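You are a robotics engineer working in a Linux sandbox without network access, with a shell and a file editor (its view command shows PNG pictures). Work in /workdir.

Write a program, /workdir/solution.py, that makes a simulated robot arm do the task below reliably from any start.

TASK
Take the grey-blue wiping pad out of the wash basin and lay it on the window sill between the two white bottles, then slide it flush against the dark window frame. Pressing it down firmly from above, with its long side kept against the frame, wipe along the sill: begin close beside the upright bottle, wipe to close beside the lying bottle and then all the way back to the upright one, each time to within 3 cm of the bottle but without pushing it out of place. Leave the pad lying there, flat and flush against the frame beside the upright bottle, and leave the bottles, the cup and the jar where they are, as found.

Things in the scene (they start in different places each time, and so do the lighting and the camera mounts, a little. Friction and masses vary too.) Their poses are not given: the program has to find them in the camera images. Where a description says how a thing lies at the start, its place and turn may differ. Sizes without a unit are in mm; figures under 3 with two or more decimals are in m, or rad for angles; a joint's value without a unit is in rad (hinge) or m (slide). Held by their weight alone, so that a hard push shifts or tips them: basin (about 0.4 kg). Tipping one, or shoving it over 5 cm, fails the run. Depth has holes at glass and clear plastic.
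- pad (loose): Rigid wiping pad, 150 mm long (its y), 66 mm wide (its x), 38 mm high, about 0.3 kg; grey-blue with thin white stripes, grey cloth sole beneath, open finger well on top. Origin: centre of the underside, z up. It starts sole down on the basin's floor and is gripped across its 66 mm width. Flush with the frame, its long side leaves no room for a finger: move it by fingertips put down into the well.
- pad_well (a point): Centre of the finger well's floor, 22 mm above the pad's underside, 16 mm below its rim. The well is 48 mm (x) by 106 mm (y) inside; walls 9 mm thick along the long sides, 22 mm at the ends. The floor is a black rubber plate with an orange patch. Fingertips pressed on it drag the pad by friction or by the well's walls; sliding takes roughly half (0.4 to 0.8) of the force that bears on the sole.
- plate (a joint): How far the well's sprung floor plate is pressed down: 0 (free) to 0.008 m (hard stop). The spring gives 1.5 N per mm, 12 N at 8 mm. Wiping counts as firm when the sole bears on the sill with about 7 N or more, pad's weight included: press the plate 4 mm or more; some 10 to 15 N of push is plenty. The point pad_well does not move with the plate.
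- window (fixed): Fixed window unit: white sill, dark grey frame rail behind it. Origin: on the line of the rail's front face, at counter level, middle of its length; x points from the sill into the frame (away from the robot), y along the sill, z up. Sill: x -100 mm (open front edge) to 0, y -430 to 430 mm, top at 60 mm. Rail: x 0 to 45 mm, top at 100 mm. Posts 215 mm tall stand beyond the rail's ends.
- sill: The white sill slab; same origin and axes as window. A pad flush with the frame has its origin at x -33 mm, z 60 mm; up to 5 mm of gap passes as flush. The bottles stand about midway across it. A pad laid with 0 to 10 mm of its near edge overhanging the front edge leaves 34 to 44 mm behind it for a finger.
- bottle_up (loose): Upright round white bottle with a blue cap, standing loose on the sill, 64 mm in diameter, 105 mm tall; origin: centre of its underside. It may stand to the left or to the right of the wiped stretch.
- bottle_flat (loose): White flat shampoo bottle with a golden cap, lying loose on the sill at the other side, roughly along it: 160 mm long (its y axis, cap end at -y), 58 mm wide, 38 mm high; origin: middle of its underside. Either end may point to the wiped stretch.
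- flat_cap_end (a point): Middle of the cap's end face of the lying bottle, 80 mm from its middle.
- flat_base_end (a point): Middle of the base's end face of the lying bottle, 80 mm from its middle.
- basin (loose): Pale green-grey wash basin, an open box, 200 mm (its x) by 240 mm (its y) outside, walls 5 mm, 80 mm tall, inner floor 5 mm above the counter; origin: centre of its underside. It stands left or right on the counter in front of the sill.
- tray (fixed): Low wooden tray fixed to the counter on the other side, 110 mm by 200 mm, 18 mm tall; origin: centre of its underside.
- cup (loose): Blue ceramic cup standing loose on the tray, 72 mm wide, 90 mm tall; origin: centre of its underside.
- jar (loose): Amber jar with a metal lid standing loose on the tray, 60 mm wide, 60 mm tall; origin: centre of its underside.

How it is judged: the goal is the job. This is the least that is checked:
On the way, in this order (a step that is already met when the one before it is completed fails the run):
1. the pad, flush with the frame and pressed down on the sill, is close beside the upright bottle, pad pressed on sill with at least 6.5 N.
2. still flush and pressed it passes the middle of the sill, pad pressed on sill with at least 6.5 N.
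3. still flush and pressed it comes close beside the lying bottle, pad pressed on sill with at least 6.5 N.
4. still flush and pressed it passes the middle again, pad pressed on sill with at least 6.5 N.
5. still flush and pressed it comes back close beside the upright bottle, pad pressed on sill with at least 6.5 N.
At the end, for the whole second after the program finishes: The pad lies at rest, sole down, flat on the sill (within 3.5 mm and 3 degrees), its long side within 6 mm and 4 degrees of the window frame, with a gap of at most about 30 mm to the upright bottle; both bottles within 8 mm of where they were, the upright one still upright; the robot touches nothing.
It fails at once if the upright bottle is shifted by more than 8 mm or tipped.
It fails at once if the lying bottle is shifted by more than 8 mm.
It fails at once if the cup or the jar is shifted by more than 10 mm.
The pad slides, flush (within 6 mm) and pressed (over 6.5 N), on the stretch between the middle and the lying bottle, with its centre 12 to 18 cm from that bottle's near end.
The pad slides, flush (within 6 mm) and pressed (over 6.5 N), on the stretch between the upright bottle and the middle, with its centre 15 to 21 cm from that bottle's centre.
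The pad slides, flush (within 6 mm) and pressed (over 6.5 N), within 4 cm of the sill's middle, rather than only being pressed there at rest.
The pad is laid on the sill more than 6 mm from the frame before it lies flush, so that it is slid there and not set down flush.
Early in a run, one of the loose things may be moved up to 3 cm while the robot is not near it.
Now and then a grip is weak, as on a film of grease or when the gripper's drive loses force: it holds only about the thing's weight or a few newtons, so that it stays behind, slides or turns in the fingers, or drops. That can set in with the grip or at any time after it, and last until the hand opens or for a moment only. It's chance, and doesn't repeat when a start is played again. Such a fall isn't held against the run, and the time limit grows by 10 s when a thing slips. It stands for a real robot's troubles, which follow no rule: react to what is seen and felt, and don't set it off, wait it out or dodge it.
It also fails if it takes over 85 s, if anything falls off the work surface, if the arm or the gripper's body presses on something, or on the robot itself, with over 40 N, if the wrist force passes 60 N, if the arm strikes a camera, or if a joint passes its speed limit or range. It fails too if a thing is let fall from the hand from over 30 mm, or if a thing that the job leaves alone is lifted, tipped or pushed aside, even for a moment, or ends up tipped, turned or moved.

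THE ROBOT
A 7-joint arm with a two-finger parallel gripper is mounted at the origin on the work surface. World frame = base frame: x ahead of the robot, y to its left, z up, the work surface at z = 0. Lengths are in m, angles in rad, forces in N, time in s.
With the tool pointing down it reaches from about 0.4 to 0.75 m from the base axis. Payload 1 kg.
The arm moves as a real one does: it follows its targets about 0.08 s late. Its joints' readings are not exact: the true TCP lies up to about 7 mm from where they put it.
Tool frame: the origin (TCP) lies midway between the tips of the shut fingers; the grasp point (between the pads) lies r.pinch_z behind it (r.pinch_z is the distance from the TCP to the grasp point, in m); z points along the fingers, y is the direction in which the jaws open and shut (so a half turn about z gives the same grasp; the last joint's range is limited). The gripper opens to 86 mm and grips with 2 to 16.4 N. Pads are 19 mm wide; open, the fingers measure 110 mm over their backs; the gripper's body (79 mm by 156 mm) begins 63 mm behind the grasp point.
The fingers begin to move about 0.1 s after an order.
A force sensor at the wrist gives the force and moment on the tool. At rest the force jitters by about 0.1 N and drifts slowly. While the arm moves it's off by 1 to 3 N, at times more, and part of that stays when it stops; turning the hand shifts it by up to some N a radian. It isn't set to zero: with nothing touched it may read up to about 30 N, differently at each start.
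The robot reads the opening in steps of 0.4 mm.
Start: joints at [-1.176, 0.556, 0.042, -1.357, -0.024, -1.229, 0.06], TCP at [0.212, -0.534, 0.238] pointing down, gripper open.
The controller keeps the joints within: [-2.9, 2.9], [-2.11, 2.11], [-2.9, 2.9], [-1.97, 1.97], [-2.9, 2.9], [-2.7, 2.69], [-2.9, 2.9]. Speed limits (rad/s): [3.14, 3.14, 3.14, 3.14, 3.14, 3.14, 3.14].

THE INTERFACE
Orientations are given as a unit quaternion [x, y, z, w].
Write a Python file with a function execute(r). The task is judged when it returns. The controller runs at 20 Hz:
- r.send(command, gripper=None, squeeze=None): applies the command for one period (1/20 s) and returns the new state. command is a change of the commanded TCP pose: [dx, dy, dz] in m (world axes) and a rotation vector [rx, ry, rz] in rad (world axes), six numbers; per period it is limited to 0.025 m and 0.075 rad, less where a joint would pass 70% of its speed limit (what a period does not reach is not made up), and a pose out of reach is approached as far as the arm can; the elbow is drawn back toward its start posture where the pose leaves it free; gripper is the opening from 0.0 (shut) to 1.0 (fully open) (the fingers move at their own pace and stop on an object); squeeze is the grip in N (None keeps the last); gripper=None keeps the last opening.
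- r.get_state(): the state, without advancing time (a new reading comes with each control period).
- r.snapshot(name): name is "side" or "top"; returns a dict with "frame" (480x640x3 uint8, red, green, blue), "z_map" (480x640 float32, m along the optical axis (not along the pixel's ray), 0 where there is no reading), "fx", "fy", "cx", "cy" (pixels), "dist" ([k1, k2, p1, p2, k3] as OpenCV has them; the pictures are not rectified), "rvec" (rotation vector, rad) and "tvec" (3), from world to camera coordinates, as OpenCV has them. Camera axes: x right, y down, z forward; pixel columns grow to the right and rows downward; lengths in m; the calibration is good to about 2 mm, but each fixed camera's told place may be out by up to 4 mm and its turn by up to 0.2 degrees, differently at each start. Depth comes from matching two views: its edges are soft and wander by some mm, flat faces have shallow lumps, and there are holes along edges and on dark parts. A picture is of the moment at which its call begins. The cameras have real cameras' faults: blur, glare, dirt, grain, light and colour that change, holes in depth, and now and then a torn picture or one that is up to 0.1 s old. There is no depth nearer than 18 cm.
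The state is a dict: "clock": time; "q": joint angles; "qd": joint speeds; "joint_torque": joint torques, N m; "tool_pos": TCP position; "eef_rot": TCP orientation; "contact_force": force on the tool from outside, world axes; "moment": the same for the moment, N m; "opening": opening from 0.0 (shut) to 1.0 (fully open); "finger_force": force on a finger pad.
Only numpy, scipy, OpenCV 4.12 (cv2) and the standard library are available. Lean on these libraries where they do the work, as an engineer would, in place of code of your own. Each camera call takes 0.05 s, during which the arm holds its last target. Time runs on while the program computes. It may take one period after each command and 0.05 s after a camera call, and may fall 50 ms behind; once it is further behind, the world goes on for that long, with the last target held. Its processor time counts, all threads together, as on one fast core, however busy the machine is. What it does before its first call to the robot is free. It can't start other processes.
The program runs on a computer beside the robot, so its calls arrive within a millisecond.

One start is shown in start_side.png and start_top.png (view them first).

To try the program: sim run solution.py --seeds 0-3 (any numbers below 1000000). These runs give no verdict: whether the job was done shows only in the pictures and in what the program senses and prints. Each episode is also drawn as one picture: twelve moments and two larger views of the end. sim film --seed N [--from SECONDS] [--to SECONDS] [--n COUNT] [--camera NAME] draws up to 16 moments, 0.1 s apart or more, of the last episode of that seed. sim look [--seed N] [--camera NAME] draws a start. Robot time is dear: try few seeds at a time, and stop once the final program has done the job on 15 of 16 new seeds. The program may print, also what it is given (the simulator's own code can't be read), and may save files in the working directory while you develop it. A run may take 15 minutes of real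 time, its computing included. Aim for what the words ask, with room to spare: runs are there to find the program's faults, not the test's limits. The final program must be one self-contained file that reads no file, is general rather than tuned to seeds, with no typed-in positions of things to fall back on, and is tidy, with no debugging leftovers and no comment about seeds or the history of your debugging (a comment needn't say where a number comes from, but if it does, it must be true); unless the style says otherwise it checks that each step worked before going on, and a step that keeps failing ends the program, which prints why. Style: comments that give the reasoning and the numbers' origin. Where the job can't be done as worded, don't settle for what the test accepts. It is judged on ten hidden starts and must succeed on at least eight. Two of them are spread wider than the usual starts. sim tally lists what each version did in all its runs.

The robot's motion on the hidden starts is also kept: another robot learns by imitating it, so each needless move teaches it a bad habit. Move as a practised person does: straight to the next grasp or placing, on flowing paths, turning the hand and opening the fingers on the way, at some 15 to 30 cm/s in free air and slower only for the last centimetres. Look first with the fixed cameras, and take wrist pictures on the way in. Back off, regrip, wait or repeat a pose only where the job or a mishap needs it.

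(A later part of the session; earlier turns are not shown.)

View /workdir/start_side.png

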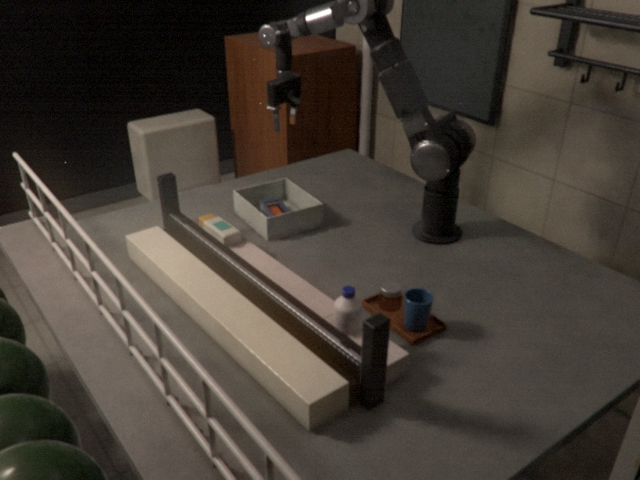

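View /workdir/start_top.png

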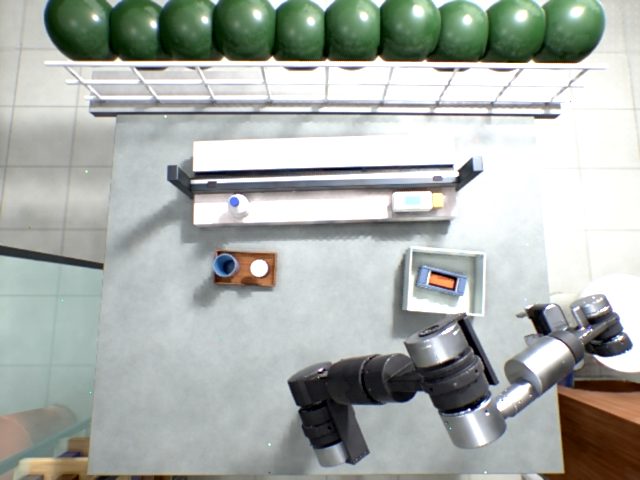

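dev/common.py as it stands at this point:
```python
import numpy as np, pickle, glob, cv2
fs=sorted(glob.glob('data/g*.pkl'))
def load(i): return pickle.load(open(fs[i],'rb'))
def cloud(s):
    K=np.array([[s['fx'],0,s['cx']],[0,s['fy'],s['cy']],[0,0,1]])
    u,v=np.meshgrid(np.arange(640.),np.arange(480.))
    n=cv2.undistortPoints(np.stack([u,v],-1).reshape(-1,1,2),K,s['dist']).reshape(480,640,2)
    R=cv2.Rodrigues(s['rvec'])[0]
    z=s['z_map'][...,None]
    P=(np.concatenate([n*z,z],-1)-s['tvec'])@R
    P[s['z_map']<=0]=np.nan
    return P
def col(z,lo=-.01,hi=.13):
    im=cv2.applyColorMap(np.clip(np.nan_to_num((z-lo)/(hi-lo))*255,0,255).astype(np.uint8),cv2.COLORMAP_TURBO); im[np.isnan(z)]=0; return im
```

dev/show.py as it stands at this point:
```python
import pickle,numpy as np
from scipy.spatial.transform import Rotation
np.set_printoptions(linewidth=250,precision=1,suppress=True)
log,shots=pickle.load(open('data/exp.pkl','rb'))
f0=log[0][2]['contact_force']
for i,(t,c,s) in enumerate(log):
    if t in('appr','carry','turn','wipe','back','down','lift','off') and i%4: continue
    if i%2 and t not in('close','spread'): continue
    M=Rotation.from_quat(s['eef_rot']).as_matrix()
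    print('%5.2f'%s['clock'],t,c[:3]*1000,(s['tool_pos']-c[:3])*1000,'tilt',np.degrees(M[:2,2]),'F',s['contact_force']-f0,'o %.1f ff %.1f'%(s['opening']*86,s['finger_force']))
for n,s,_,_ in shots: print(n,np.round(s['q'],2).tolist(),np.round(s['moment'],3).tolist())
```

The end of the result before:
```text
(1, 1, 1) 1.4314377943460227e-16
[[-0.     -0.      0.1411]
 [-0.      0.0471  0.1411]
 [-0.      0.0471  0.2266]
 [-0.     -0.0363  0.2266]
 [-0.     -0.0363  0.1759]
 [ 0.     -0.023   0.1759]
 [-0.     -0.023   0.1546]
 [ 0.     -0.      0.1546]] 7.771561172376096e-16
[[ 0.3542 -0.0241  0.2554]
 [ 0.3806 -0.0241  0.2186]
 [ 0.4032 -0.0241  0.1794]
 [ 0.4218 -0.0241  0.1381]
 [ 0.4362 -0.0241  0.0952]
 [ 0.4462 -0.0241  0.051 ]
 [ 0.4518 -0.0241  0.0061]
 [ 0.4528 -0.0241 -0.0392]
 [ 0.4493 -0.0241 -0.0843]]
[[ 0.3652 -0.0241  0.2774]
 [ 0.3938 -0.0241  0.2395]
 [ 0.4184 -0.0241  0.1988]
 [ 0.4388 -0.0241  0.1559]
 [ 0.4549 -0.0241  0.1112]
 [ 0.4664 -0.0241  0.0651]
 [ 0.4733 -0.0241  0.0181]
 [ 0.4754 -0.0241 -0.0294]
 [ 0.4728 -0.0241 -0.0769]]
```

```bash
cd /workdir; cat > solution.py <<'E'
"""Take the pad from the basin, lay it on the sill and wipe between the bottles.

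Seeing: everything is located in the top camera by fitting small solid models
to its depth and colour. Depth still works in glare, colour has sharper edges.

Moving: the pad is gripped across its width and laid on the sill clear of the
frame. The hand then turns a quarter turn and spreads its fingers in the well,
so that the end walls drive the pad if friction does not. Pressing down and
against the frame is force controlled; the strokes' ends come from the camera.

Units: m, rad, N, s. "Across" and "along" are the window's x and y.
"""
from dataclasses import dataclass, replace

import cv2
import numpy as np
from scipy.integrate import cumulative_trapezoid
from scipy.optimize import least_squares
from scipy.spatial import cKDTree
from scipy.spatial.transform import Rotation

# ---- Dimensions from the task description -----------------------------------
DT = 0.05
SILL_Z, RAIL_Z, SILL_DEPTH, SILL_HALF = 0.060, 0.100, 0.100, 0.430
PAD_HALF_W, PAD_HALF_L, PAD_H, PLATE_Z = 0.033, 0.075, 0.038, 0.022
BASIN_FLOOR, BASIN_RIM = 0.005, 0.080
UPRIGHT_RADIUS, LYING_HALF_L = 0.032, 0.080
JAW_MAX, FINGER_THICK, BODY_HALF, GRIP_MAX = 0.086, 0.012, 0.078, 16.4

# ---- The arm, identified from logged joint angles and tool poses ------------
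SHOULDER_Z, WRIST_TO_TCP = 0.282, 0.309
WRIST_NEAREST = 0.461   # shoulder to wrist with the elbow 0.02 rad off its limit

# ---- Choices ----------------------------------------------------------------
FAST, ACCEL = 0.26, 0.7  # in free air; gentle enough not to shake the pad loose
TURN_RADIUS = 0.19       # path length per rad: FAST then turns under 1.5 rad/s
GRIP_HEIGHT = 0.013      # fingertips above the sole: deep, yet clear of the floor
CARRY_Z = 0.112          # sole: clears the rim even if the pad slides 25 mm down
LAY_GAP = 0.045          # to the upright bottle, which may yet be moved by 30 mm
END_GAP = 0.014          # about the middle of the 0 to 30 mm that are asked for
PRESS = 11.0             # the task calls 10 to 15 N plenty
SIDE_PUSH = 5.0          # above the 3 N by which the moving sensor may be off
WIPE_SPEED = 0.15
TRIES = 4


class Setback(Exception):
    """A step did not work, but a fresh look and another try may mend that."""


class Failure(Exception):
    """The job cannot be continued."""


def turn(yaw):
    return Rotation.from_rotvec([0, 0, yaw]).as_matrix()


def wrap(angle, period):
    return (angle + period / 2) % period - period / 2


# ============================== Models of things ==============================
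# Paints only say which surfaces share a colour. The colours themselves are
# read from each picture, because the lighting changes.
FLOOR, SILL, RAIL, WHITE, SLATE, BLACK, ORANGE, BLUE, GOLD, TEAL = range(10)


def box(paint, x, y, z):
    """A box from its three ranges; a single number a stands for -a to a."""
    ranges = [(-a, a) if np.isscalar(a) else a for a in (x, y, z)]
    return (paint, False, *np.float32(ranges).T)


def cylinder(paint, radius, top):
    return (paint, True, *box(paint, radius, radius, (0, top))[2:])


# Outer sizes are the task's; patch, label, caps and shoulder were measured in
# the pictures.
WINDOW = (box(SILL, (-SILL_DEPTH, 0), SILL_HALF, (0, SILL_Z)),
          box(RAIL, (0, 0.045), SILL_HALF, (0, RAIL_Z)))
PAD = (box(BLACK, 0.024, 0.053, (0, PLATE_Z)),
       box(ORANGE, 0.018, 0.041, (0, PLATE_Z + 0.0003)),
       box(SLATE, (0.024, PAD_HALF_W), PAD_HALF_L, (0, PAD_H)),
       box(SLATE, (-PAD_HALF_W, -0.024), PAD_HALF_L, (0, PAD_H)),
       box(SLATE, PAD_HALF_W, (0.053, PAD_HALF_L), (0, PAD_H)),
       box(SLATE, PAD_HALF_W, (-PAD_HALF_L, -0.053), (0, PAD_H)))
UPRIGHT = (cylinder(WHITE, UPRIGHT_RADIUS, 0.064), cylinder(WHITE, 0.026, 0.075),
           cylinder(WHITE, 0.019, 0.088), cylinder(BLUE, 0.015, 0.105))
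LYING = (box(WHITE, 0.028, (-0.046, LYING_HALF_L), (0, 0.038)),
         box(GOLD, 0.021, (-LYING_HALF_L, -0.048), (0.003, 0.035)),
         box(TEAL, 0.016, (-0.0055, 0.0445), (0, 0.0383)))


@dataclass(frozen=True)
class Thing:
    """A model at a pose, with the evidence for it from its last fit."""
    solids: tuple
    pos: np.ndarray
    rot: np.ndarray
    seen: float = 0.0    # share of it that the camera had in view
    match: float = 0.0   # share of that part whose depth agrees with the model

    @property
    def yaw(self):
        return np.arctan2(self.rot[1, 0], self.rot[0, 0])

    @property
    def tilt(self):
        return np.arccos(min(self.rot[2, 2], 1.0))

    def world(self, point):
        return self.pos + np.asarray(point) @ self.rot.T

    def local(self, point):
        return (point - self.pos) @ self.rot

    def found(self, share):
        return self.seen >= share and self.match >= 0.75

    def corners(self, margin):
        grow = [margin, margin, 0]
        low = np.min([s[2] for s in self.solids], 0) - grow
        high = np.max([s[3] for s in self.solids], 0) + grow
        return self.world(np.where(list(np.ndindex(2, 2, 2)), high, low))

    def draw(self, eye, rays, depth, paints):
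        """Ray-cast the thing into a depth and a paint image; returns new ones."""
        o = np.float32(self.local(eye))
        d = np.tensordot(np.float32(self.rot.T), rays, 1)
        inverse = 1 / np.where(d == 0, np.float32(1e-9), d)
        for paint, is_round, low, high in self.solids:
            a, b = (low - o)[:, None, None] * inverse, (high - o)[:, None, None] * inverse
            near, far = np.minimum(a, b).max(0), np.maximum(a, b).min(0)
            if is_round:
                dd, od = d[0] ** 2 + d[1] ** 2, o[0] * d[0] + o[1] * d[1]
                root = np.sqrt(np.maximum(od ** 2 - dd * (o[:2] @ o[:2] - high[0] ** 2), 0))
                near, far = np.maximum(near, (-od - root) / dd), np.minimum(far, (root - od) / dd)
            hit = (near < far) & (near < depth)
            depth, paints = np.where(hit, near, depth), np.where(hit, paint, paints)
        return depth, paints


# =================================== Seeing ===================================
class Camera:
    """The top camera and its latest picture as world points."""

    def __init__(self, r):
        self.r, self.rays = r, None

    def look(self):
        self.shot = shot = self.r.snapshot("top")
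        if self.rays is None:
            self.calibrate(shot)
        depth = np.where(shot["z_map"] > 0, shot["z_map"], np.nan)
        # Depth is off by some mm with a slight slope; the counter is at z = 0.
        x, y, z = self.unproject(depth)
        xs, ys, zs = x[::5, ::5], y[::5, ::5], z[::5, ::5]
        counter = (abs(zs) < 0.02) & (xs > 0.1) & (xs < 0.8) & (abs(ys) < 0.55)
        design, zs = np.c_[xs[counter], ys[counter], np.ones(counter.sum())], zs[counter]
        inliers = np.ones(len(zs), bool)
        for _ in range(3):
            plane = np.float32(np.linalg.lstsq(design[inliers], zs[inliers], rcond=None)[0])
            inliers = abs(design @ plane - zs) < 0.006
        self.depth = depth - (plane[0] * x + plane[1] * y + plane[2]) / self.rays[2]
        self.xyz = self.unproject(self.depth)
        # Lab's a and b ignore most of what shadows do.
        self.chroma = np.float32(cv2.cvtColor(shot["frame"], cv2.COLOR_RGB2LAB)[..., 1:]) - 128

    def calibrate(self, shot):
        self.matrix = np.array([[shot["fx"], 0, shot["cx"]], [0, shot["fy"], shot["cy"]], [0, 0, 1]])
        rot = cv2.Rodrigues(shot["rvec"])[0]
        self.eye = -rot.T @ shot["tvec"]
        rows, cols = shot["z_map"].shape
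        pixels = np.float32(np.mgrid[:rows, :cols][::-1].reshape(2, -1).T)
        ideal = cv2.undistortPoints(pixels[:, None], self.matrix, shot["dist"])[:, 0]
        self.rays = np.float32(rot.T @ np.c_[ideal, np.ones(len(ideal))].T).reshape(3, rows, cols)

    def unproject(self, depth):
        return np.float32(self.eye)[:, None, None] + self.rays * depth

    def points(self, low, high):
        """All world points between two heights."""
        return self.xyz[:, (self.xyz[2] > low) & (self.xyz[2] < high)].T

    def crop(self, points):
        uv = cv2.projectPoints(points, self.shot["rvec"], self.shot["tvec"],
                               self.matrix, self.shot["dist"])[0][:, 0]
        size = np.array(self.depth.shape[::-1])
        low = np.clip(uv.min(0), 0, size - 8).astype(int)
        high = np.clip(uv.max(0) + 1, low + 8, size).astype(int)
        return np.s_[low[1]:high[1], low[0]:high[0]]

    def fit(self, thing, scene=(), free=(0, 1, 5)):
        """Refine a pose; free indexes (x, y, z, turns about x, y, z).

        One round covers about a centimetre, so a far start takes several.
        """
        for _ in range(8):
            thing, moved = self.fit_round(thing, scene, list(free))
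            if moved < 0.003:
                break
        return thing

    def fit_round(self, thing, scene, free):
        corners = thing.corners(0.018)
        crop = self.crop(corners)
        rays = np.ascontiguousarray(self.rays[(..., *crop)])
        depth, chroma = self.depth[crop], self.chroma[crop]
        back = np.float32(-self.eye[2]) / rays[2], np.full(depth.shape, FLOOR)
        for other in scene:
            back = other.draw(self.eye, rays, *back)
        drawn, paints = thing.draw(self.eye, rays, *back)
        # Leave out what stands clearly above it (the arm, the basin's walls),
        # with the two pixels over which depth edges are smeared.
        above = self.xyz[2][crop] > corners[:, 2].max() + 0.022
        usable = np.isfinite(depth) & (cv2.dilate(np.uint8(above), np.ones((5, 5))) == 0)
        if (usable & (drawn < back[0])).sum() < 30:
            return replace(thing, seen=0.0, match=0.0), 0.0
        palette = np.zeros((TEAL + 1, 2), np.float32)
        for paint in np.unique(paints[usable]):
            palette[paint] = np.median(chroma[usable & (paints == paint)], 0)

        # The parameters are scaled to mm of motion at the thing's ends.
        reach = np.linalg.norm(corners - thing.pos, axis=1).max()
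        scale = 0.001 / np.array([1, 1, 1, reach, reach, reach])

        def posed(q):
            step = q @ np.diag(scale)[free]
            return replace(thing, pos=thing.pos + step[:3],
                           rot=Rotation.from_rotvec(step[3:]).as_matrix() @ thing.rot)

        def residual(q):
            # Blurred like the camera; a Lab step weighs like 1.5 mm of depth.
            z, paint = posed(q).draw(self.eye, rays, *back)
            dz = cv2.GaussianBlur(z, (0, 0), 1.3) - depth
            dc = cv2.GaussianBlur(palette[paint], (0, 0), 0.9) - chroma
            return np.r_[1000.0 * dz[usable], 1.5 * dc[usable].ravel()].astype(float)

        def jacobian(q):
            # Steps of most of a pixel (3 mm): finer ones would change no ray's hit.
            return np.stack([(residual(q + h) - residual(q - h)) / 4 for h in 2 * np.eye(len(q))], 1)

        best = least_squares(residual, np.zeros(len(free)), jacobian, loss="soft_l1",
                             f_scale=6.0, x_scale=8.0, max_nfev=5, ftol=2e-3)
        thing = posed(best.x)
        body = thing.draw(self.eye, rays, *back)[0] < back[0] - 0.010
        errors = abs(best.fun[:usable.sum()])[body[usable]]
        return replace(thing, seen=len(errors) / max(body.sum(), 1),
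                       match=np.sum(errors < 9) / max(len(errors), 1)), abs(best.x).max() / 1000

    def find_window(self):
        """The rail is the straight band, 45 mm wide, with most points at its height."""
        rail = self.points(RAIL_Z - 0.008, RAIL_Z + 0.008)
        rail = rail[(rail[:, 0] > 0.3) & (np.hypot(rail[:, 0], rail[:, 1]) < 1.0)]
        edges, bands = np.arange(0.3, 1.0, 0.003), []
        for yaw in np.radians(np.arange(-30, 31)):
            counts = np.convolve(np.histogram(rail @ turn(yaw)[:, 0], edges)[0], np.ones(15), "valid")
            bands.append((counts.max(), yaw, edges[counts.argmax()]))
        count, yaw, front = max(bands)
        if count < 500:
            raise Setback("the window's rail is not to be seen")
        sill = self.points(SILL_Z - 0.012, RAIL_Z + 0.008) @ turn(yaw)
        along = sill[(abs(sill[:, 0] - front) < 0.015) & (abs(sill[:, 1]) < 0.7), 1]
        pos = turn(yaw) @ [front, np.percentile(along, [1, 99]).mean(), 0]
        window = self.fit(Thing(WINDOW, pos, turn(yaw)))
        if window.seen < 0.4 or window.match < 0.6:   # the bottles cover part of it
            raise Setback("the window does not fit its model")
        return window

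    def find_bottles(self, window):
        """On the sill only the upright bottle rises above 135 mm."""
        p = window.local(self.points(0.085, 0.18))
        p = p[(p[:, 0] > -SILL_DEPTH) & (p[:, 0] < -0.015) & (abs(p[:, 1]) < SILL_HALF)]
        tall = p[p[:, 2] > 0.135]
        if len(tall) < 20:
            raise Setback("the upright bottle is not to be seen")
        low = p[(p[:, 2] < 0.11) & (abs(p[:, 1] - np.median(tall[:, 1])) > 0.1)]
        if len(low) < 100:
            raise Setback("the lying bottle is not to be seen")

        def place(points):
            return window.world([*np.median(points[:, :2], 0), SILL_Z])

        upright = self.fit(Thing(UPRIGHT, place(tall), window.rot), [window], (0, 1))
        # The cap's end is the narrower half, so it holds fewer points.
        ends = np.percentile(low[:, 1], [2, 98])
        cap_first = np.sum(low[:, 1] < ends[0] + 0.03) < np.sum(low[:, 1] > ends[1] - 0.03)
        rot = window.rot @ turn(0 if cap_first else np.pi)
        lying = self.fit(Thing(LYING, place(low), rot), [window])
        if not (upright.found(0.5) and lying.found(0.5)):
            raise Setback("the bottles do not fit their models")
        return upright, lying

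    def pad_candidates(self):
        """Blobs that may be the pad, each as its world points.

        It is the only broad thing some 35 mm above the counter. Where it has
        fallen on something else, its orange patch gives it away.
        """
        x, y, z = self.xyz
        within = (x > 0.1) & (np.hypot(x, y) < 0.8)
        raised = cv2.morphologyEx(np.uint8((z > 0.016) & (z < 0.055) & within),
                                  cv2.MORPH_CLOSE, np.ones((3, 3)))
        raised = cv2.morphologyEx(raised, cv2.MORPH_OPEN,
                                  cv2.getStructuringElement(cv2.MORPH_ELLIPSE, (13, 13)))
        a, b = cv2.split(cv2.GaussianBlur(self.chroma, (0, 0), 1))
        orange = np.uint8((a > 10) & (b > 10) & within & (z > 0.016) & (z < 0.14))
        for mask, sizes in ((raised, (400, 1500)), (orange, (80, 500))):
            _, labels, stats, _ = cv2.connectedComponentsWithStats(mask)
            for k in np.flatnonzero((stats[:, 4] > sizes[0]) & (stats[:, 4] < sizes[1])):
                yield self.xyz[:, (labels == k) & np.isfinite(z)].T

    def find_pad(self, scene):
        """The pad wherever it lies with its well upward, or None."""
        guesses = []
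        for points in self.pad_candidates():
            centre = points.mean(0)
            normal, _, length = np.linalg.eigh(np.cov(points.T))[1].T
            normal = normal * np.sign(normal[2])
            rot = np.c_[np.cross(length, normal), length, normal]
            guesses.append(Thing(PAD, centre - PLATE_Z * normal, rot))
            level = SILL_Z if centre[2] > SILL_Z else BASIN_FLOOR
            pad = self.fit(Thing(PAD, np.r_[centre[:2], level], turn(guesses[-1].yaw)), scene)
            if pad.found(0.5) and pad.match > 0.85:
                return pad
        tilted = (self.fit(guess, scene, range(6)) for guess in guesses)
        return next((pad for pad in tilted if pad.found(0.5)), None)


# =================================== Moving ===================================
# A hand pose is (x, y, z, yaw, pitch, roll); zero angles point the tool down
# with the jaws along the world's y, and pitch turns about the jaws' axis.
DOWN = Rotation.from_rotvec([np.pi, 0, 0])


def hand_pose(pos, rot, near_yaw):
    """The pose for a rotation from tool-down, its yaw the one nearest near_yaw."""
    yaw, roll, pitch = Rotation.from_matrix(rot).as_euler("ZXY")
    return np.r_[pos, near_yaw + wrap(yaw - near_yaw, 2 * np.pi), pitch, roll]


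def attitude(pose):
    """The pose's rotation from tool-down, leaning outward where it has to.

    Near the base the elbow cannot fold enough for an upright hand (0.45 m at
    counter height), so the wrist is swung out about the fingertips.
    """
    rot = Rotation.from_euler("ZXY", pose[[3, 5, 4]])
    outward = np.r_[pose[:2], 0] / np.hypot(*pose[:2])
    leans = Rotation.from_rotvec(np.outer(np.arange(0, 0.6, 0.002), np.cross([0, 0, 1], outward)))
    wrists = pose[:3] + (leans * rot).apply([0, 0, WRIST_TO_TCP]) - [0, 0, SHOULDER_Z]
    return leans[np.argmax(np.linalg.norm(wrists, axis=1) >= WRIST_NEAREST)] * rot


def moved(pose, by):
    return pose + np.r_[by, 0, 0, 0]


def at_height(pose, z):
    return np.r_[pose[:2], z, pose[3:]]


def plan(start, legs, speed):
    """Times and poses along legs of (pose, top speed, radius of its corner)."""
    metric = np.array([1, 1, 1] + [TURN_RADIUS] * 3)
    knots = [start] + [leg[0] for leg in legs]
    lengths = np.maximum(np.linalg.norm(np.diff(knots, axis=0) * metric, axis=1), 1e-6)
    poses, limits = [start], [speed]
    for i, (corner, limit, radius) in enumerate(legs):
        entry = leave = corner
        if i + 1 < len(legs):
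            before = np.linalg.norm((corner - poses[-1]) * metric)
            entry = corner + (knots[i] - corner) * min(radius, 0.9 * before) / lengths[i]
            leave = corner + (knots[i + 2] - corner) * min(radius / lengths[i + 1], 0.6)
        u = np.linspace(0, 1, 41)[1:, None]
        poses += list(poses[-1] + u * (entry - poses[-1]))
        poses += list((1 - u) ** 2 * entry + 2 * u * (1 - u) * corner + u ** 2 * leave)
        limits += [limit] * 2 * len(u)
    poses, limits = np.array(poses), np.array(limits, float)
    steps = np.diff(poses, axis=0) * metric
    distinct = np.r_[True, np.linalg.norm(steps, axis=1) > 1e-8]
    poses, limits = poses[distinct], limits[distinct]
    if len(poses) < 3:
        return np.zeros(1), poses[-1:], np.zeros(1)
    s = np.r_[0, np.cumsum(np.linalg.norm(np.diff(poses, axis=0) * metric, axis=1))]
    bend = np.linalg.norm(np.gradient(np.gradient(poses[:, :3], s, axis=0), s, axis=0), axis=1)
    squared = np.minimum(limits ** 2, 1.5 * ACCEL / np.maximum(bend, 1e-6))
    squared[-1] = 0
    # Limit speeding up in a forward pass and braking in a backward one.
    ramp = 2 * ACCEL * s
    squared = np.minimum.accumulate(squared - ramp) + ramp
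    squared = np.minimum.accumulate((squared + ramp)[::-1])[::-1] - ramp
    speeds = np.sqrt(np.maximum(squared, 0.015 ** 2))
    return cumulative_trapezoid(1 / speeds, s, initial=0), poses, speeds


class Arm:
    """Turns absolute hand poses into the controller's increments."""

    def __init__(self, r):
        self.r, self.state = r, r.get_state()
        rot = (Rotation.from_quat(self.state["eef_rot"]) * DOWN.inv()).as_matrix()
        self.pose = np.r_[hand_pose(self.tcp, rot, 0)[:4], 0, 0]
        self.rot = attitude(self.pose)
        self.expected = self.tcp.copy()
        self.speed = 0.0
        self.forces = [self.state["contact_force"]]

    @property
    def tcp(self):
        return self.state["tool_pos"]

    @property
    def jaw(self):
        return self.state["opening"] * JAW_MAX

    def force(self, periods=1):
        return np.mean(self.forces[-periods:], 0)

    def step(self, pose, jaw=None, free=False):
        """Command a pose for one period.

        In free air the offset between command and arm (sag, clipped steps) is
        trimmed away, allowing for the arm's lag.
        """
        shift = pose[:3] - self.pose[:3]
        if free:
            shift = shift + 0.1 * (self.expected - self.tcp)
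        rot, clock = attitude(pose), self.state["clock"]
        self.state = self.r.send(np.r_[shift, (rot * self.rot.inv()).as_rotvec()],
                                 None if jaw is None else jaw / JAW_MAX, GRIP_MAX)
        elapsed = self.state["clock"] - clock
        self.expected += (self.pose[:3] - self.expected) * (1 - np.exp(-(elapsed - DT) / 0.085))
        self.expected += (pose[:3] - self.expected) * (1 - np.exp(-DT / 0.085))
        self.pose, self.rot = pose.copy(), rot
        self.forces.append(self.state["contact_force"])

    def follow(self, legs, jaw=None, until=None):
        """Follow a path; True if until() cut it short, the speed being kept."""
        times, poses, speeds = plan(self.pose, legs, self.speed)
        for t in np.arange(DT, times[-1] + DT, DT):
            self.speed = np.interp(t, times, speeds, right=0)
            self.step(np.array([np.interp(t, times, column) for column in poses.T]), jaw, free=True)
            if until and until():
                return True
        self.speed = 0.0
        return False

    def halt(self):
        """Stop where the arm is, not where its command has run ahead to."""
        self.speed = 0.0
        self.step(np.r_[self.tcp, self.pose[3:]])

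    def set_jaw(self, jaw, done):
        """Move the fingers until done(); False if that takes over 0.7 s."""
        for _ in range(14):
            self.step(self.pose, jaw)
            if done():
                return True
        return False


def around_base(start, end, speed):
    """Legs from one pose to another, bowed out where the line nears the base."""
    line = start + np.linspace(0, 1, 5)[1:-1, None] * (end - start)
    radii = np.hypot(line[:, 0], line[:, 1])
    nearest = min(0.43, np.hypot(*end[:2]))
    if radii.min() >= nearest - 0.01:
        return []
    line[:, :2] *= np.maximum(nearest / radii, 1)[:, None]
    return [(pose, speed, 0.11) for pose in line]


# ================================== The job ===================================
class Job:
    def __init__(self, r):
        self.arm, self.camera = Arm(r), Camera(r)

    def run(self):
        self.attempt("finding things", self.survey)
        self.attempt("laying the pad on the sill", self.bring_pad, self.recover)
        self.attempt("wiping", self.wipe, self.recover)

    @staticmethod
    def attempt(name, step, mend=None):
        for n in range(TRIES):
            try:
                if n and mend:
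                    mend()
                return step()
            except Setback as setback:
                print(f"{name}: {setback}")
        raise Failure(f"{name} failed {TRIES} times")

    # ---- Knowing where things are ----
    def survey(self):
        self.camera.look()
        self.window = self.camera.find_window()
        self.upright, self.lying = self.camera.find_bottles(self.window)
        self.pad = self.camera.find_pad(self.scene())
        if self.pad is None:
            raise Setback("the pad is not to be seen")
        self.side = np.sign(self.along(self.upright.pos) - self.along(self.lying.pos))
        self.clutter = np.zeros((0, 3))
        self.note_clutter()

    def scene(self):
        return [self.window, self.upright, self.lying]

    def along(self, point):
        return self.window.local(point)[1]

    def note_clutter(self):
        """Points of the basin's walls, the cup and the jar.

        Old points are kept only where the arm now hides them.
        """
        points = self.camera.points(0.052, 0.125)
        points = points[(np.hypot(points[:, 0], points[:, 1]) > 0.2) & (points[:, 0] > 0.1)]
        local = self.window.local(points)
        in_front = (local[:, 0] < -SILL_DEPTH - 0.006) & (abs(local[:, 1]) < 0.6)
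        off_pad = (abs(self.pad.local(points)[:, :2]) > [PAD_HALF_W + 0.008, PAD_HALF_L + 0.008]).any(1)
        points = points[in_front & off_pad]
        arm = cv2.dilate(np.uint8(self.camera.xyz[2] > 0.125), np.ones((11, 11))) > 0
        self.clutter = np.r_[points[~self.camera.covered(points, arm)],
                             self.clutter[self.camera.covered(self.clutter, arm)]]

    def track(self, guess, scene, share, free=(0, 1, 5)):
        """The thing refitted in the latest picture, or None if it is not seen.

        A picture may be torn or old, so a jump must show in a second one too.
        """
        thing = self.camera.fit(guess, scene, free)
        if thing.seen >= share and (not thing.found(share) or np.linalg.norm(thing.pos - guess.pos) > 0.008):
            self.camera.look()
            thing = self.camera.fit(thing if thing.found(share) else guess, scene, free)
        return thing if thing.found(share) else None

    def track_upright(self):
        self.upright = self.track(self.upright, [self.window, self.pad], 0.4, (0, 1)) or self.upright

    def track_lying(self):
        self.lying = self.track(self.lying, [self.window, self.pad], 0.4) or self.lying

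    def beside_upright(self, gap):
        """Where along the sill the pad's centre is at this gap from the bottle."""
        return self.along(self.upright.pos) - self.side * (UPRIGHT_RADIUS + gap + PAD_HALF_L)

    def beside_lying(self, gap):
        ends = [self.side * self.along(self.lying.world([0, y, 0])) for y in (-LYING_HALF_L, LYING_HALF_L)]
        return self.side * (max(ends) + gap + PAD_HALF_L)

    def pad_is_laid(self):
        across, along, z = self.window.local(self.pad.pos)
        low, high = sorted([self.beside_upright(0), self.beside_lying(0)])
        return (abs(z - SILL_Z) < 0.008 and self.pad.tilt < 0.1 and low < along < high
                and -SILL_DEPTH + 0.008 < across < 0
                and abs(wrap(self.pad.yaw - self.window.yaw, np.pi)) < 0.5)

    def recover(self):
        """After a setback: let go, rise, and find the pad again."""
        arm = self.arm
        arm.halt()
        if arm.state["finger_force"] > 0.5 and arm.jaw < 2 * PAD_HALF_W + 0.006:
            arm.set_jaw(JAW_MAX - 0.006, lambda: arm.jaw > JAW_MAX - 0.012)
        raised = np.r_[arm.pose[:2], max(arm.pose[2], 0.14), arm.pose[3], 0, 0]
        arm.follow([(raised, FAST, 0)])
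        self.camera.look()
        pad = self.track(self.pad, self.scene(), 0.3) or self.camera.find_pad(self.scene())
        if pad is None:
            # The arm hides it: swing 0.6 rad aside, above the bottles and posts.
            swing = -0.6 if arm.pose[1] > -0.2 else 0.6
            aside = np.r_[turn(swing) @ arm.pose[:3], arm.pose[3] + swing, 0, 0]
            aside[:2] *= 0.5 / np.hypot(*aside[:2])
            arm.follow([(at_height(raised, 0.21), FAST, 0.03), (at_height(aside, 0.23), FAST, 0)])
            self.camera.look()
            pad = self.camera.find_pad(self.scene())
        if pad is None:
            self.camera.look()
            pad = self.camera.find_pad(self.scene())
        if pad is None:
            raise Failure("the pad is not to be found lying with its well upward")
        self.pad = pad
        self.note_clutter()

    # ---- From the basin to the sill ----
    def bring_pad(self):
        if not self.pad_is_laid():
            self.reach_for_pad()
            self.lay_pad(*self.grip_pad())

    def grasp(self):
        """The hand's pose and opening for gripping the pad across its middle."""
        pad = self.pad
        # Of the two equal grasps take the one that twists the last joint less.
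        bearing = np.arctan2(pad.pos[1], pad.pos[0])
        yaw = bearing + wrap(pad.yaw + np.pi / 2 - bearing, np.pi)
        if abs(wrap(yaw - bearing, np.pi)) > 1.2:   # a toss-up: take the shorter turn
            yaw = self.arm.pose[3] + wrap(yaw - self.arm.pose[3], np.pi)
            yaw = bearing + wrap(yaw - bearing, 2 * np.pi)
        pose = hand_pose(pad.world([0, 0, GRIP_HEIGHT]), pad.rot @ turn(yaw - pad.yaw), yaw)
        # Leaning lowers one end of the gripper's body toward the basin's rim.
        dip = abs(attitude(pose).apply([0, 1, 0]) @ pad.rot[:, 2]) * BODY_HALF
        pose = moved(pose, pad.rot[:, 2] * min(0.6 * dip, 0.010))
        # A finger that would graze a wall keeps closer to the pad.
        lane = pad.local(self.clutter)
        lane = lane[(abs(lane[:, 1]) < 0.02) & (abs(lane[:, 0]) > PAD_HALF_W), 0]
        room = [np.min(lane[sign * lane > 0] * sign, initial=1.0) for sign in (1, -1)]
        ahead, behind = np.clip(np.array(room) - FINGER_THICK - 0.002, PAD_HALF_W + 0.005, JAW_MAX / 2)
        return moved(pose, pad.rot[:, 0] * (ahead - behind) / 2), ahead + behind

    def reach_for_pad(self):
        """One flowing move down around the pad, looking twice on the way."""
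        arm = self.arm

        def route():
            pose, jaw = self.grasp()
            up = self.pad.rot[:, 2]
            over = moved(pose, 0.115 * up)
            descent = [(moved(pose, 0.035 * up), 0.16, 0), (pose, 0.07, 0)]
            if np.linalg.norm(np.cross(arm.pose[:3] - pose[:3], up)) < 0.004 and arm.speed:
                return descent, jaw
            if arm.pose[2] < over[2]:
                over = moved(pose, max((arm.pose[:3] - pose[:3]) @ up - 0.015, 0.06) * up)
            return around_base(arm.pose, over, FAST) + [(over, FAST, 0.035)] + descent, jaw

        # The pad or the basin may be moved until the hand is near.
        for distance in (0.30, 0.16):
            if np.linalg.norm(arm.tcp - self.pad.pos) > distance + 0.03:
                arm.follow(*route(), until=lambda: np.linalg.norm(arm.tcp - self.pad.pos) < distance)
                self.camera.look()
                free = (0, 1, 5) if self.pad.tilt < 0.01 else range(6)
                self.pad = self.track(self.pad, self.scene(), 0.5, free) or self.pad
                self.note_clutter()
        zero = arm.force(4)
        if arm.follow(*route(), until=lambda: np.linalg.norm(arm.force() - zero) > 7):
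            raise Setback("a finger met something on the way down")

    def holds_pad(self):
        return abs(self.arm.jaw - 2 * PAD_HALF_W) < 0.007

    def grip_pad(self):
        """Close; returns the pad's rotation in the hand and its offset from the TCP."""
        arm = self.arm
        arm.step(arm.pose, free=True)
        if not (arm.set_jaw(0, lambda: arm.state["finger_force"] > 0.7 * GRIP_MAX) and self.holds_pad()):
            raise Setback("the fingers have no firm hold on the pad")
        # The jaws square the pad up and centre it across; its pitch stays.
        hand = arm.rot.as_matrix()
        across = hand[:, 1] * np.sign(hand[:, 1] @ self.pad.rot[:, 0])
        up = np.cross(across, self.pad.rot[:, 1])
        up /= np.linalg.norm(up)
        rot = np.c_[across, np.cross(up, across), up]
        height = self.pad.local(arm.tcp)[2]
        # Seeing it in the hand shows how far camera and joint readings disagree.
        self.camera.look()
        self.pad = Thing(PAD, arm.tcp - height * up, rot)
        self.pad = self.track(self.pad, self.scene(), 0.15, (0, 1)) or self.pad
        offset = self.pad.pos - arm.tcp + height * up
        if abs(offset @ rot[:, 1]) > 0.02:
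            raise Setback("the pad is gripped far from its middle")
        return hand.T @ rot, offset, height

    def carry_route(self, start, end):
        """Corners of the shortest way that does not lead over the bottles, cup or jar."""
        return []

    def lay_pad(self, grip, offset, height):
        arm, window = self.arm, self.window
        along = self.beside_upright(LAY_GAP)
        # Just over the front edge, unless the basin crowds the near finger:
        # then midway between it and the frame.
        near = window.local(self.clutter)
        across = np.max(near[abs(near[:, 1] - along) < 0.03, 0], initial=-0.136) / 2
        # The pad is symmetric, so it may lie either way round.
        yaw = self.pad.yaw + wrap(window.yaw - self.pad.yaw, np.pi)
        laid = Thing(PAD, window.world([across, along, SILL_Z]), turn(yaw))
        pose = hand_pose(laid.world([0, 0, height]) - offset, laid.rot @ grip.T, arm.pose[3])
        lifted = at_height(arm.pose, max(CARRY_Z + height, arm.pose[2] + 0.04))
        over = at_height(pose, CARRY_Z + height - 0.01)
        legs = [(lifted, FAST, 0.035), *self.carry_route(lifted, over), (over, FAST, 0.035),
                (moved(pose, [0, 0, 0.007]), 0.10, 0), (moved(pose, [0, 0, -0.015]), 0.025, 0)]
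        first = len(arm.forces)

        def pushed():
            # Against the median on the way, which includes the pad's weight.
            return arm.force() - np.median(arm.forces[first:][-20:], 0)

        def above_place():
            return np.linalg.norm(arm.tcp[:2] - pose[:2]) < 0.012

        def event():
            if above_place():
                return not self.holds_pad() or pushed()[2] > 4.5
            return not self.holds_pad() or (arm.tcp[2] > BASIN_RIM and np.linalg.norm(pushed()) > 9)

        stopped = arm.follow(legs, until=event)
        if not self.holds_pad():
            raise Setback("the pad slipped out of the fingers")
        if not (stopped and above_place()):
            self.set_down()
            raise Setback("the pad did not reach the sill")
        arm.halt()
        # Open just clear of the pad: the frame is close behind the far finger.
        arm.set_jaw(0.078, lambda: arm.jaw > 0.074)
        self.pad = laid

    def set_down(self):
        """Lower the held pad on to whatever is below, so that it need not fall."""
        arm = self.arm
        arm.halt()
        zero = arm.force(3)
        arm.follow([(at_height(arm.pose, 0.01), 0.05, 0)],
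                   until=lambda: abs(arm.force()[2] - zero[2]) > 4.5 or not self.holds_pad())

    # ---- On the sill ----
    def wipe(self):
        self.bring_pad()
        self.enter_well()
        wiper = Wiper(self.arm, self.window)
        try:
            wiper.press()
            self.see_pad_under_hand(wiper, (0, 1))
            wiper.slide(self.beside_upright(END_GAP), to_frame=True)
            self.close_up(wiper, self.beside_upright, self.side)
            self.track_lying()
            wiper.slide(self.beside_lying(END_GAP))
            self.close_up(wiper, self.beside_lying, -self.side)
            self.track_upright()
            wiper.slide(self.beside_upright(END_GAP))
            self.close_up(wiper, self.beside_upright, self.side)
        finally:
            wiper.let_go()
        self.check_result()

    def well_pose(self, z):
        """Over the pad with the jaws along it, by the shorter turn from the base's bearing."""
        return np.r_[self.pad.pos[:2], z, wrap(self.pad.yaw, np.pi), 0, 0]

    def enter_well(self):
        """Rise off the pad, turn the jaws along it and spread them in the well."""
        arm = self.arm
        clear = SILL_Z + PAD_H + 0.018
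        if np.linalg.norm(arm.pose[:2] - self.pad.pos[:2]) < 0.04:
            arm.follow([(at_height(arm.pose, max(clear + 0.008, arm.pose[2])), FAST, 0.018),
                        (self.well_pose(clear), FAST, 0)], until=lambda: arm.tcp[2] > clear - 0.008)
        else:
            arm.follow([(self.well_pose(max(arm.pose[2], clear)), FAST, 0.04), (self.well_pose(clear), FAST, 0)],
                       0.058, until=lambda: np.linalg.norm(arm.tcp[:2] - self.pad.pos[:2]) < 0.1)
        # Narrowed to 58 mm, the fingers have over 12 mm to spare all round.
        arm.follow([(self.well_pose(clear), FAST, 0)], 0.058,
                   until=lambda: abs(arm.pose[3] - self.well_pose(clear)[3]) < 0.3)
        self.camera.look()
        pad = self.camera.fit(self.pad, self.scene())
        if pad.seen > 0.15:
            self.pad = self.track(pad, self.scene(), 0.15)  if not pad.found(0.15) or np.linalg.norm(pad.pos - self.pad.pos) > 0.008 else pad
            if self.pad is None:
                self.pad = pad
                raise Setback("the pad does not lie where it was put")
            if not self.pad_is_laid():
                raise Setback("the pad does not lie between the bottles")
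        self.track_upright()
        arm.follow([(self.well_pose(clear - 0.006), FAST, 0.01), (self.well_pose(SILL_Z + PAD_H + 0.006), 0.08, 0)], 0.058)
        zero = arm.force(3)
        if arm.follow([(self.well_pose(SILL_Z + PLATE_Z + 0.006), 0.05, 0)],
                      until=lambda: arm.force()[2] - zero[2] > 5):
            raise Setback("a finger landed on the well's rim")
        # Spread before touching the plate, while the pad still slides easily.
        if not arm.set_jaw(JAW_MAX, lambda: arm.jaw > JAW_MAX - 0.005):
            raise Setback("the fingers cannot spread in the well")

    def see_pad_under_hand(self, wiper, free):
        """Refit the pad from its ends, which show beside the arm; True if they do."""
        self.camera.look()
        guess = Thing(PAD, self.window.world([*wiper.pad_place(), SILL_Z]), turn(self.arm.pose[3]))
        pad = self.track(guess, self.scene(), 0.08, free)
        self.pad = pad or guess
        if pad:
            wiper.offset += self.window.local(pad.pos)[:2] - wiper.pad_place()
        return pad is not None

    def close_up(self, wiper, beside, direction):
        """At a stroke's end, check by sight that the pad is flush and close to the bottle."""
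        for _ in range(TRIES):
            self.see_pad_under_hand(wiper, (0, 1))
            across, along = wiper.pad_place()
            flush = across > -PAD_HALF_W - 0.006
            if flush and direction * (beside(0) - along) < END_GAP + 0.007:
                return
            wiper.slide(beside(END_GAP), to_frame=not flush)
        raise Setback("the pad does not come flush and close to the bottle")

    def check_result(self):
        self.camera.look()
        self.pad = self.track(self.pad, self.scene(), 0.08) or self.pad
        across, along, _ = self.window.local(self.pad.pos)
        to_frame, to_bottle = -PAD_HALF_W - across, self.side * (self.beside_upright(0) - along)
        report = f"{1000 * to_frame:.0f} mm from the frame and {1000 * to_bottle:.0f} mm from the upright bottle"
        if to_frame > 0.006 or to_bottle > 0.028:
            raise Setback(f"the pad was left {report}")
        print(f"Done: the pad lies {report}.")


class Wiper:
    """Slides the pad with the fingers in its well, working in the window's frame.

    The arm gives about 1 mm per N sideways and a quarter of that upward
    (measured), so forces are steered through the command's position, and the
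    pad's progress is read from the measured TCP, not from the command.
    """

    def __init__(self, arm, window):
        self.arm, self.window = arm, window
        self.zero = arm.force(3)
        self.offset = np.zeros(2)   # the pad as the camera sees it, less the TCP

    def force(self):
        return (self.arm.force() - self.zero) @ self.window.rot

    def pad_place(self):
        return self.window.local(self.arm.tcp)[:2] + self.offset

    def shift(self, across, along, yaw=0.0):
        """One period of sliding; the height keeps the push at PRESS."""
        force = self.force()
        if np.linalg.norm(force) > 35:
            raise Setback("the pad is stuck")
        rise = np.clip(0.00008 * (force[2] - PRESS), -0.001, 0.001)
        self.arm.step(self.arm.pose + np.r_[self.window.rot @ [across, along, rise], yaw, 0, 0])

    def press(self):
        """Down at 3 cm/s; the arm's lag adds the last newtons."""
        while self.force()[2] < PRESS - 3.5:
            if self.arm.tcp[2] < SILL_Z + PLATE_Z - 0.018:
                raise Setback("there is no plate under the fingers")
            self.arm.step(moved(self.arm.pose, [0, 0, -0.03 * DT]))
        if self.arm.tcp[2] > SILL_Z + PLATE_Z + 0.005:
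            raise Setback("the fingers press on the well's rim")
        self.shift(0, 0)

    def slide(self, goal, to_frame=False):
        """Slide until the pad's centre is at goal along the sill, and against the frame."""
        direction = np.sign(goal - self.pad_place()[1])
        speed, trail, light = 0.0, [], 0
        for _ in range(200):
            across, along = self.pad_place()
            left = direction * (goal - along)
            if left < 0.0015 and not to_frame:
                return
            # Brake at 0.3 m/s^2 to the goal, counting the way that lag will add.
            braking = np.sqrt(2 * 0.3 * max(left - 0.11 * speed, 0))
            speed = min(speed + 0.5 * DT, WIPE_SPEED, max(braking, 0.015)) if left >= 0.0015 else 0.0
            yaw = np.clip(self.window.yaw - self.arm.pose[3], -0.03, 0.03)
            if to_frame:
                # At the frame the hand stalls while the command runs on.
                gap = -PAD_HALF_W - across
                push = 0.06 * DT if gap > 0.008 else 0.035 * DT
                trail.append(across)
                if gap < 0.008 and len(trail) > 6 and across - trail[-4] < 0.0018 and -self.force()[0] > SIDE_PUSH:
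                    to_frame = False
            else:
                push = np.clip(0.00012 * (SIDE_PUSH + self.force()[0]), -0.001, 0.001)
            self.shift(push, direction * speed * DT, yaw)
            light = light + 1 if self.force()[2] < 5 else 0
            if light > 5:
                raise Setback("the push on the pad was lost")
        raise Setback("the pad does not follow the fingers")

    def let_go(self):
        """Unwind the arm first, or it would flick the pad on as the push fades."""
        arm = self.arm
        for _ in range(4):
            force = self.force()
            self.shift(np.clip(0.0003 * (force[0] + 2), -0.004, 0.004), np.clip(0.0004 * force[1], -0.004, 0.004))
        arm.expected = arm.pose[:3].copy()
        top = at_height(arm.pose, SILL_Z + PAD_H + 0.05)
        arm.follow([(top, FAST, 0)], until=lambda: arm.pose[2] > SILL_Z + PLATE_Z - 0.006)
        arm.follow([(top, FAST, 0)], 0.07)


def execute(r):
    try:
        Job(r).run()
    except Failure as failure:
        print(f"Stopped: {failure}.")
E
python3 - <<'E'
s=open('/workdir/solution.py').read()
s=s.replace('''    def crop(self, points):
        uv = cv2.projectPoints(points, self.shot["rvec"], self.shot["tvec"],
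                               self.matrix, self.shot["dist"])[0][:, 0]
''','''    def project(self, points):
        return cv2.projectPoints(np.float64(points), self.shot["rvec"], self.shot["tvec"],
                                 self.matrix, self.shot["dist"])[0][:, 0]

    def near_arm(self, points):
        """Which points the arm hides, or blurs with its own edge."""
        if not len(points):
            return np.zeros(0, bool)
        arm = cv2.dilate(np.uint8(self.xyz[2] > 0.18), np.ones((13, 13))) > 0
        cols, rows = np.clip(self.project(points), 0, np.array(arm.shape[::-1]) - 1).astype(int).T
        return arm[rows, cols]

    def crop(self, points):
        uv = self.project(points)
''')
s=s.replace('''        arm = cv2.dilate(np.uint8(self.camera.xyz[2] > 0.125), np.ones((11, 11))) > 0
        self.clutter = np.r_[points[~self.camera.covered(points, arm)],
                             self.clutter[self.camera.covered(self.clutter, arm)]]''','''        self.clutter = np.r_[points[~self.camera.near_arm(points)],
                             self.clutter[self.camera.near_arm(self.clutter)]]''')
open('/workdir/solution.py','w').write(s)
E
cat > dev/t2.py <<'E'
from common import *
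import sys,time; sys.path.insert(0,'.')
from solution import *
np.set_printoptions(linewidth=250,precision=1,suppress=True)
class R:
    def snapshot(s,n): return s.shot
rng=np.random.default_rng(0)
ms=lambda t:'(%.2f %.2f)'%(t.seen,t.match)
for i in range(len(fs)):
  d=load(i); r=R(); c=Camera(r)
  for k in range(3):
    r.shot=d['top'][k]; t=[time.time()]; c.look(); t.append(time.time()); w=c.find_window(); t.append(time.time()); u,f=c.find_bottles(w); t.append(time.time()); p=c.find_pad([w,u,f]); t.append(time.time())
    print(i,'win',w.pos[:2]*1e3,'%.1f'%np.degrees(w.yaw),ms(w),'up',w.local(u.pos)[:2]*1e3,ms(u),'flat',w.local(f.pos)[:2]*1e3,'%.1f'%np.degrees(f.yaw-w.yaw),ms(f),'pad',p.pos[:2]*1e3,'%.1f'%np.degrees(wrap(p.yaw,np.pi)),ms(p),np.diff(t)*1e3)
  out=[]
  for th,sc,fr in((p,[w,u,f],(0,1,5)),(u,[w],(0,1)),(f,[w],(0,1,5))):
    for a in range(4):
        a=rng.uniform(0,6.3); dv=[.03*np.cos(a),.03*np.sin(a),0] if th is p else [0,.03*np.sign(a-3.15),0]
        g=c.fit(replace(th,pos=th.pos+dv,rot=turn(rng.uniform(-.15,.15))@th.rot),sc,fr); out.append('%.1f/%.2f'%(np.linalg.norm(g.pos-th.pos)*1e3,g.match))
  print('     ',*out)
log,shots=pickle.load(open('data/exp.pkl','rb'))
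r=R(); c=Camera(r); r.shot=shots[0][2]; c.look(); w=c.find_window(); u,f=c.find_bottles(w); p0=c.find_pad([w,u,f])
for n,s,t,_ in shots[1:]:
    r.shot=t; c.look(); z={'above':.005,'grasp':.005,'lifted':.115,'carry':.085}.get(n,.06)
    out=[]
    for dv in([0,0,0],[.005,.006,0],[-.005,-.006,0]):
        g=Thing(PAD,np.r_[s['tool_pos'][:2],z]+dv,p0.rot if n in('above','grasp','lifted') else w.rot); t0=time.time()
        g=c.fit(g,[w,u,f],(0,1,5) if n in('above','up','turned','end') else(0,1)); out+=[(g.pos-s['tool_pos'])[:2]*1e3,'%.1f'%np.degrees(wrap(g.yaw-w.yaw,np.pi)),ms(g),int(1e3*(time.time()-t0))]
    print(n,w.local(g.pos)[:2]*1e3,*out)
for tg,cm,s in log:
    if tg in('flush','wipe','back') and int(s['clock']*20)%10==0:
        M=Rotation.from_quat(s['eef_rot']).as_matrix(); print(tg,'%.2f %.2f'%(np.degrees(np.arctan2(M[1,0],M[0,0])-cm[3]),s['moment'][2]),end=' | ')
E
OMP_NUM_THREADS=1 python3 dev/t2.py
```

```text
0 win [653.6  -0.9] 4.1 (0.96 0.81) up [ -50.4 -290.4] (0.97 0.89) flat [-53.5 291.8] 0.6 (1.00 0.90) pad [ 374.2 -383.4] -17.6 (0.99 0.95) [152.7  77.4  35.   28.8]
0 win [654.2  -0.6] 4.1 (0.96 0.82) up [ -51.3 -290.5] (0.97 0.92) flat [-54.3 291.7] 1.2 (0.99 0.92) pad [ 374.2 -383.5] -18.0 (0.99 0.96) [ 4.2 70.5 30.2 18.3]
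0 win [654.1  -1.1] 4.0 (0.96 0.82) up [ -52.  -289.9] (0.97 0.94) flat [-54.6 291.9] 1.2 (0.99 0.87) pad [ 374.4 -383.5] -17.8 (0.99 0.96) [ 4.7 70.8 35.9 17.9]
      0.0/0.96 0.1/0.96 0.1/0.96 0.0/0.96 0.6/0.95 0.1/0.94 0.1/0.93 0.1/0.95 0.1/0.87 0.0/0.87 0.2/0.88 0.1/0.87
1 win [668.6   8.9] -3.5 (0.96 0.82) up [-55.5 276.5] (0.99 0.86) flat [ -53.1 -309.6] 3.4 (0.99 0.81) pad [ 381.6 -179.9] -13.9 (0.98 0.93) [40.3 72.6 35.1 15.8]
1 win [668.5   8.5] -3.5 (0.96 0.83) up [-55.5 277.1] (0.98 0.84) flat [ -53.  -309.2] 3.4 (0.99 0.85) pad [ 381.3 -180.2] -14.0 (0.98 0.95) [ 4.  70.7 37.4 18.5]
1 win [668.4   8.8] -3.5 (0.96 0.82) up [-55.1 277.8] (0.96 0.84) flat [ -53.2 -309.5] 3.3 (0.99 0.86) pad [ 381.6 -180. ] -13.8 (0.99 0.97) [ 5.8 74.3 37.  21.4]
      0.1/0.96 0.3/0.98 0.1/0.97 0.1/0.97 0.0/0.84 0.0/0.84 0.6/0.85 0.1/0.84 0.2/0.86 0.3/0.85 0.3/0.84 0.1/0.87
2 win [664.9 -46.6] -4.2 (0.96 0.83) up [-55.9 305.6] (0.98 0.91) flat [ -56.8 -288.8] -5.2 (0.99 0.86) pad [330.6 369.1] 19.2 (1.00 0.96) [44.2 67.2 35.8 30.8]
2 win [664.8 -46.1] -4.4 (0.96 0.84) up [-58.3 304.6] (0.99 0.89) flat [ -57.5 -289.4] -4.5 (0.99 0.90) pad [330.  369.8] 20.1 (0.99 0.97) [ 4.5 63.1 35.2 17.2]
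2 win [665.3 -46.2] -4.3 (0.96 0.81) up [-57.4 304.1] (0.95 0.76) flat [ -57.7 -289.6] -4.0 (0.99 0.90) pad [330.3 369.8] 19.8 (1.00 0.98) [ 6.1 80.7 37.1 19.2]
      0.3/0.98 0.1/0.98 0.0/0.98 0.2/0.98 0.3/0.75 0.0/0.76 0.2/0.73 0.2/0.74 0.2/0.90 1.0/0.89 0.6/0.89 0.1/0.90
3 win [678.9 -56.4] -4.6 (0.96 0.82) up [-55.4 295.1] (0.94 0.81) flat [ -53.6 -275.6] -1.8 (1.00 0.90) pad [ 398.2 -295.3] 0.3 (0.99 0.92) [45.1 81.9 32.3 26.9]
3 win [679.1 -57.7] -4.5 (0.96 0.82) up [-54.7 296.4] (0.93 0.86) flat [ -54.  -274.2] -2.6 (1.00 0.93) pad [ 398.2 -294.4] -1.2 (0.98 0.93) [ 5.2 79.6 33.8 18.2]
3 win [679.  -56.2] -4.6 (0.96 0.82) up [-54.4 295.4] (0.94 0.92) flat [ -54.  -276.1] -2.0 (0.99 0.85) pad [ 398.  -296.9] -0.1 (0.98 0.90) [ 4.8 95.9 34.3 17.9]
      1.7/0.92 1.7/0.93 1.8/0.91 1.7/0.95 0.3/0.92 0.3/0.92 0.3/0.92 0.3/0.92 0.2/0.85 0.4/0.85 0.2/0.85 0.2/0.85
4 win [663.5 -81.5] 0.9 (0.96 0.82) up [ -54.9 -299. ] (0.90 0.87) flat [-54.9 289.6] 3.2 (0.98 0.93) pad [ 430.9 -263. ] -6.4 (0.98 0.95) [39.3 83.2 34.6 16.5]
4 win [662.7 -81.6] 0.9 (0.96 0.83) up [ -52.6 -298.2] (0.90 0.85) flat [-54. 290.] 2.8 (0.99 0.94) pad [ 431.3 -262.6] -7.1 (0.98 0.95) [ 4.5 59.1 32.7 17.8]
Traceback (most recent call last):
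  File "/workdir/dev/t2.py", line 12, in <module>
    r.shot=d['top'][k]; t=[time.time()]; c.look(); t.append(time.time()); w=c.find_window(); t.append(time.time()); u,f=c.find_bottles(w); t.append(time.time()); p=c.find_pad([w,u,f]); t.append(time.time())
                                                                                                                        ~~~~~~~~~~~~~~^^^
  File "/workdir/solution.py", line 304, in find_bottles
    raise Setback("the bottles do not fit their models")
solution.Setback: the bottles do not fit their models
```

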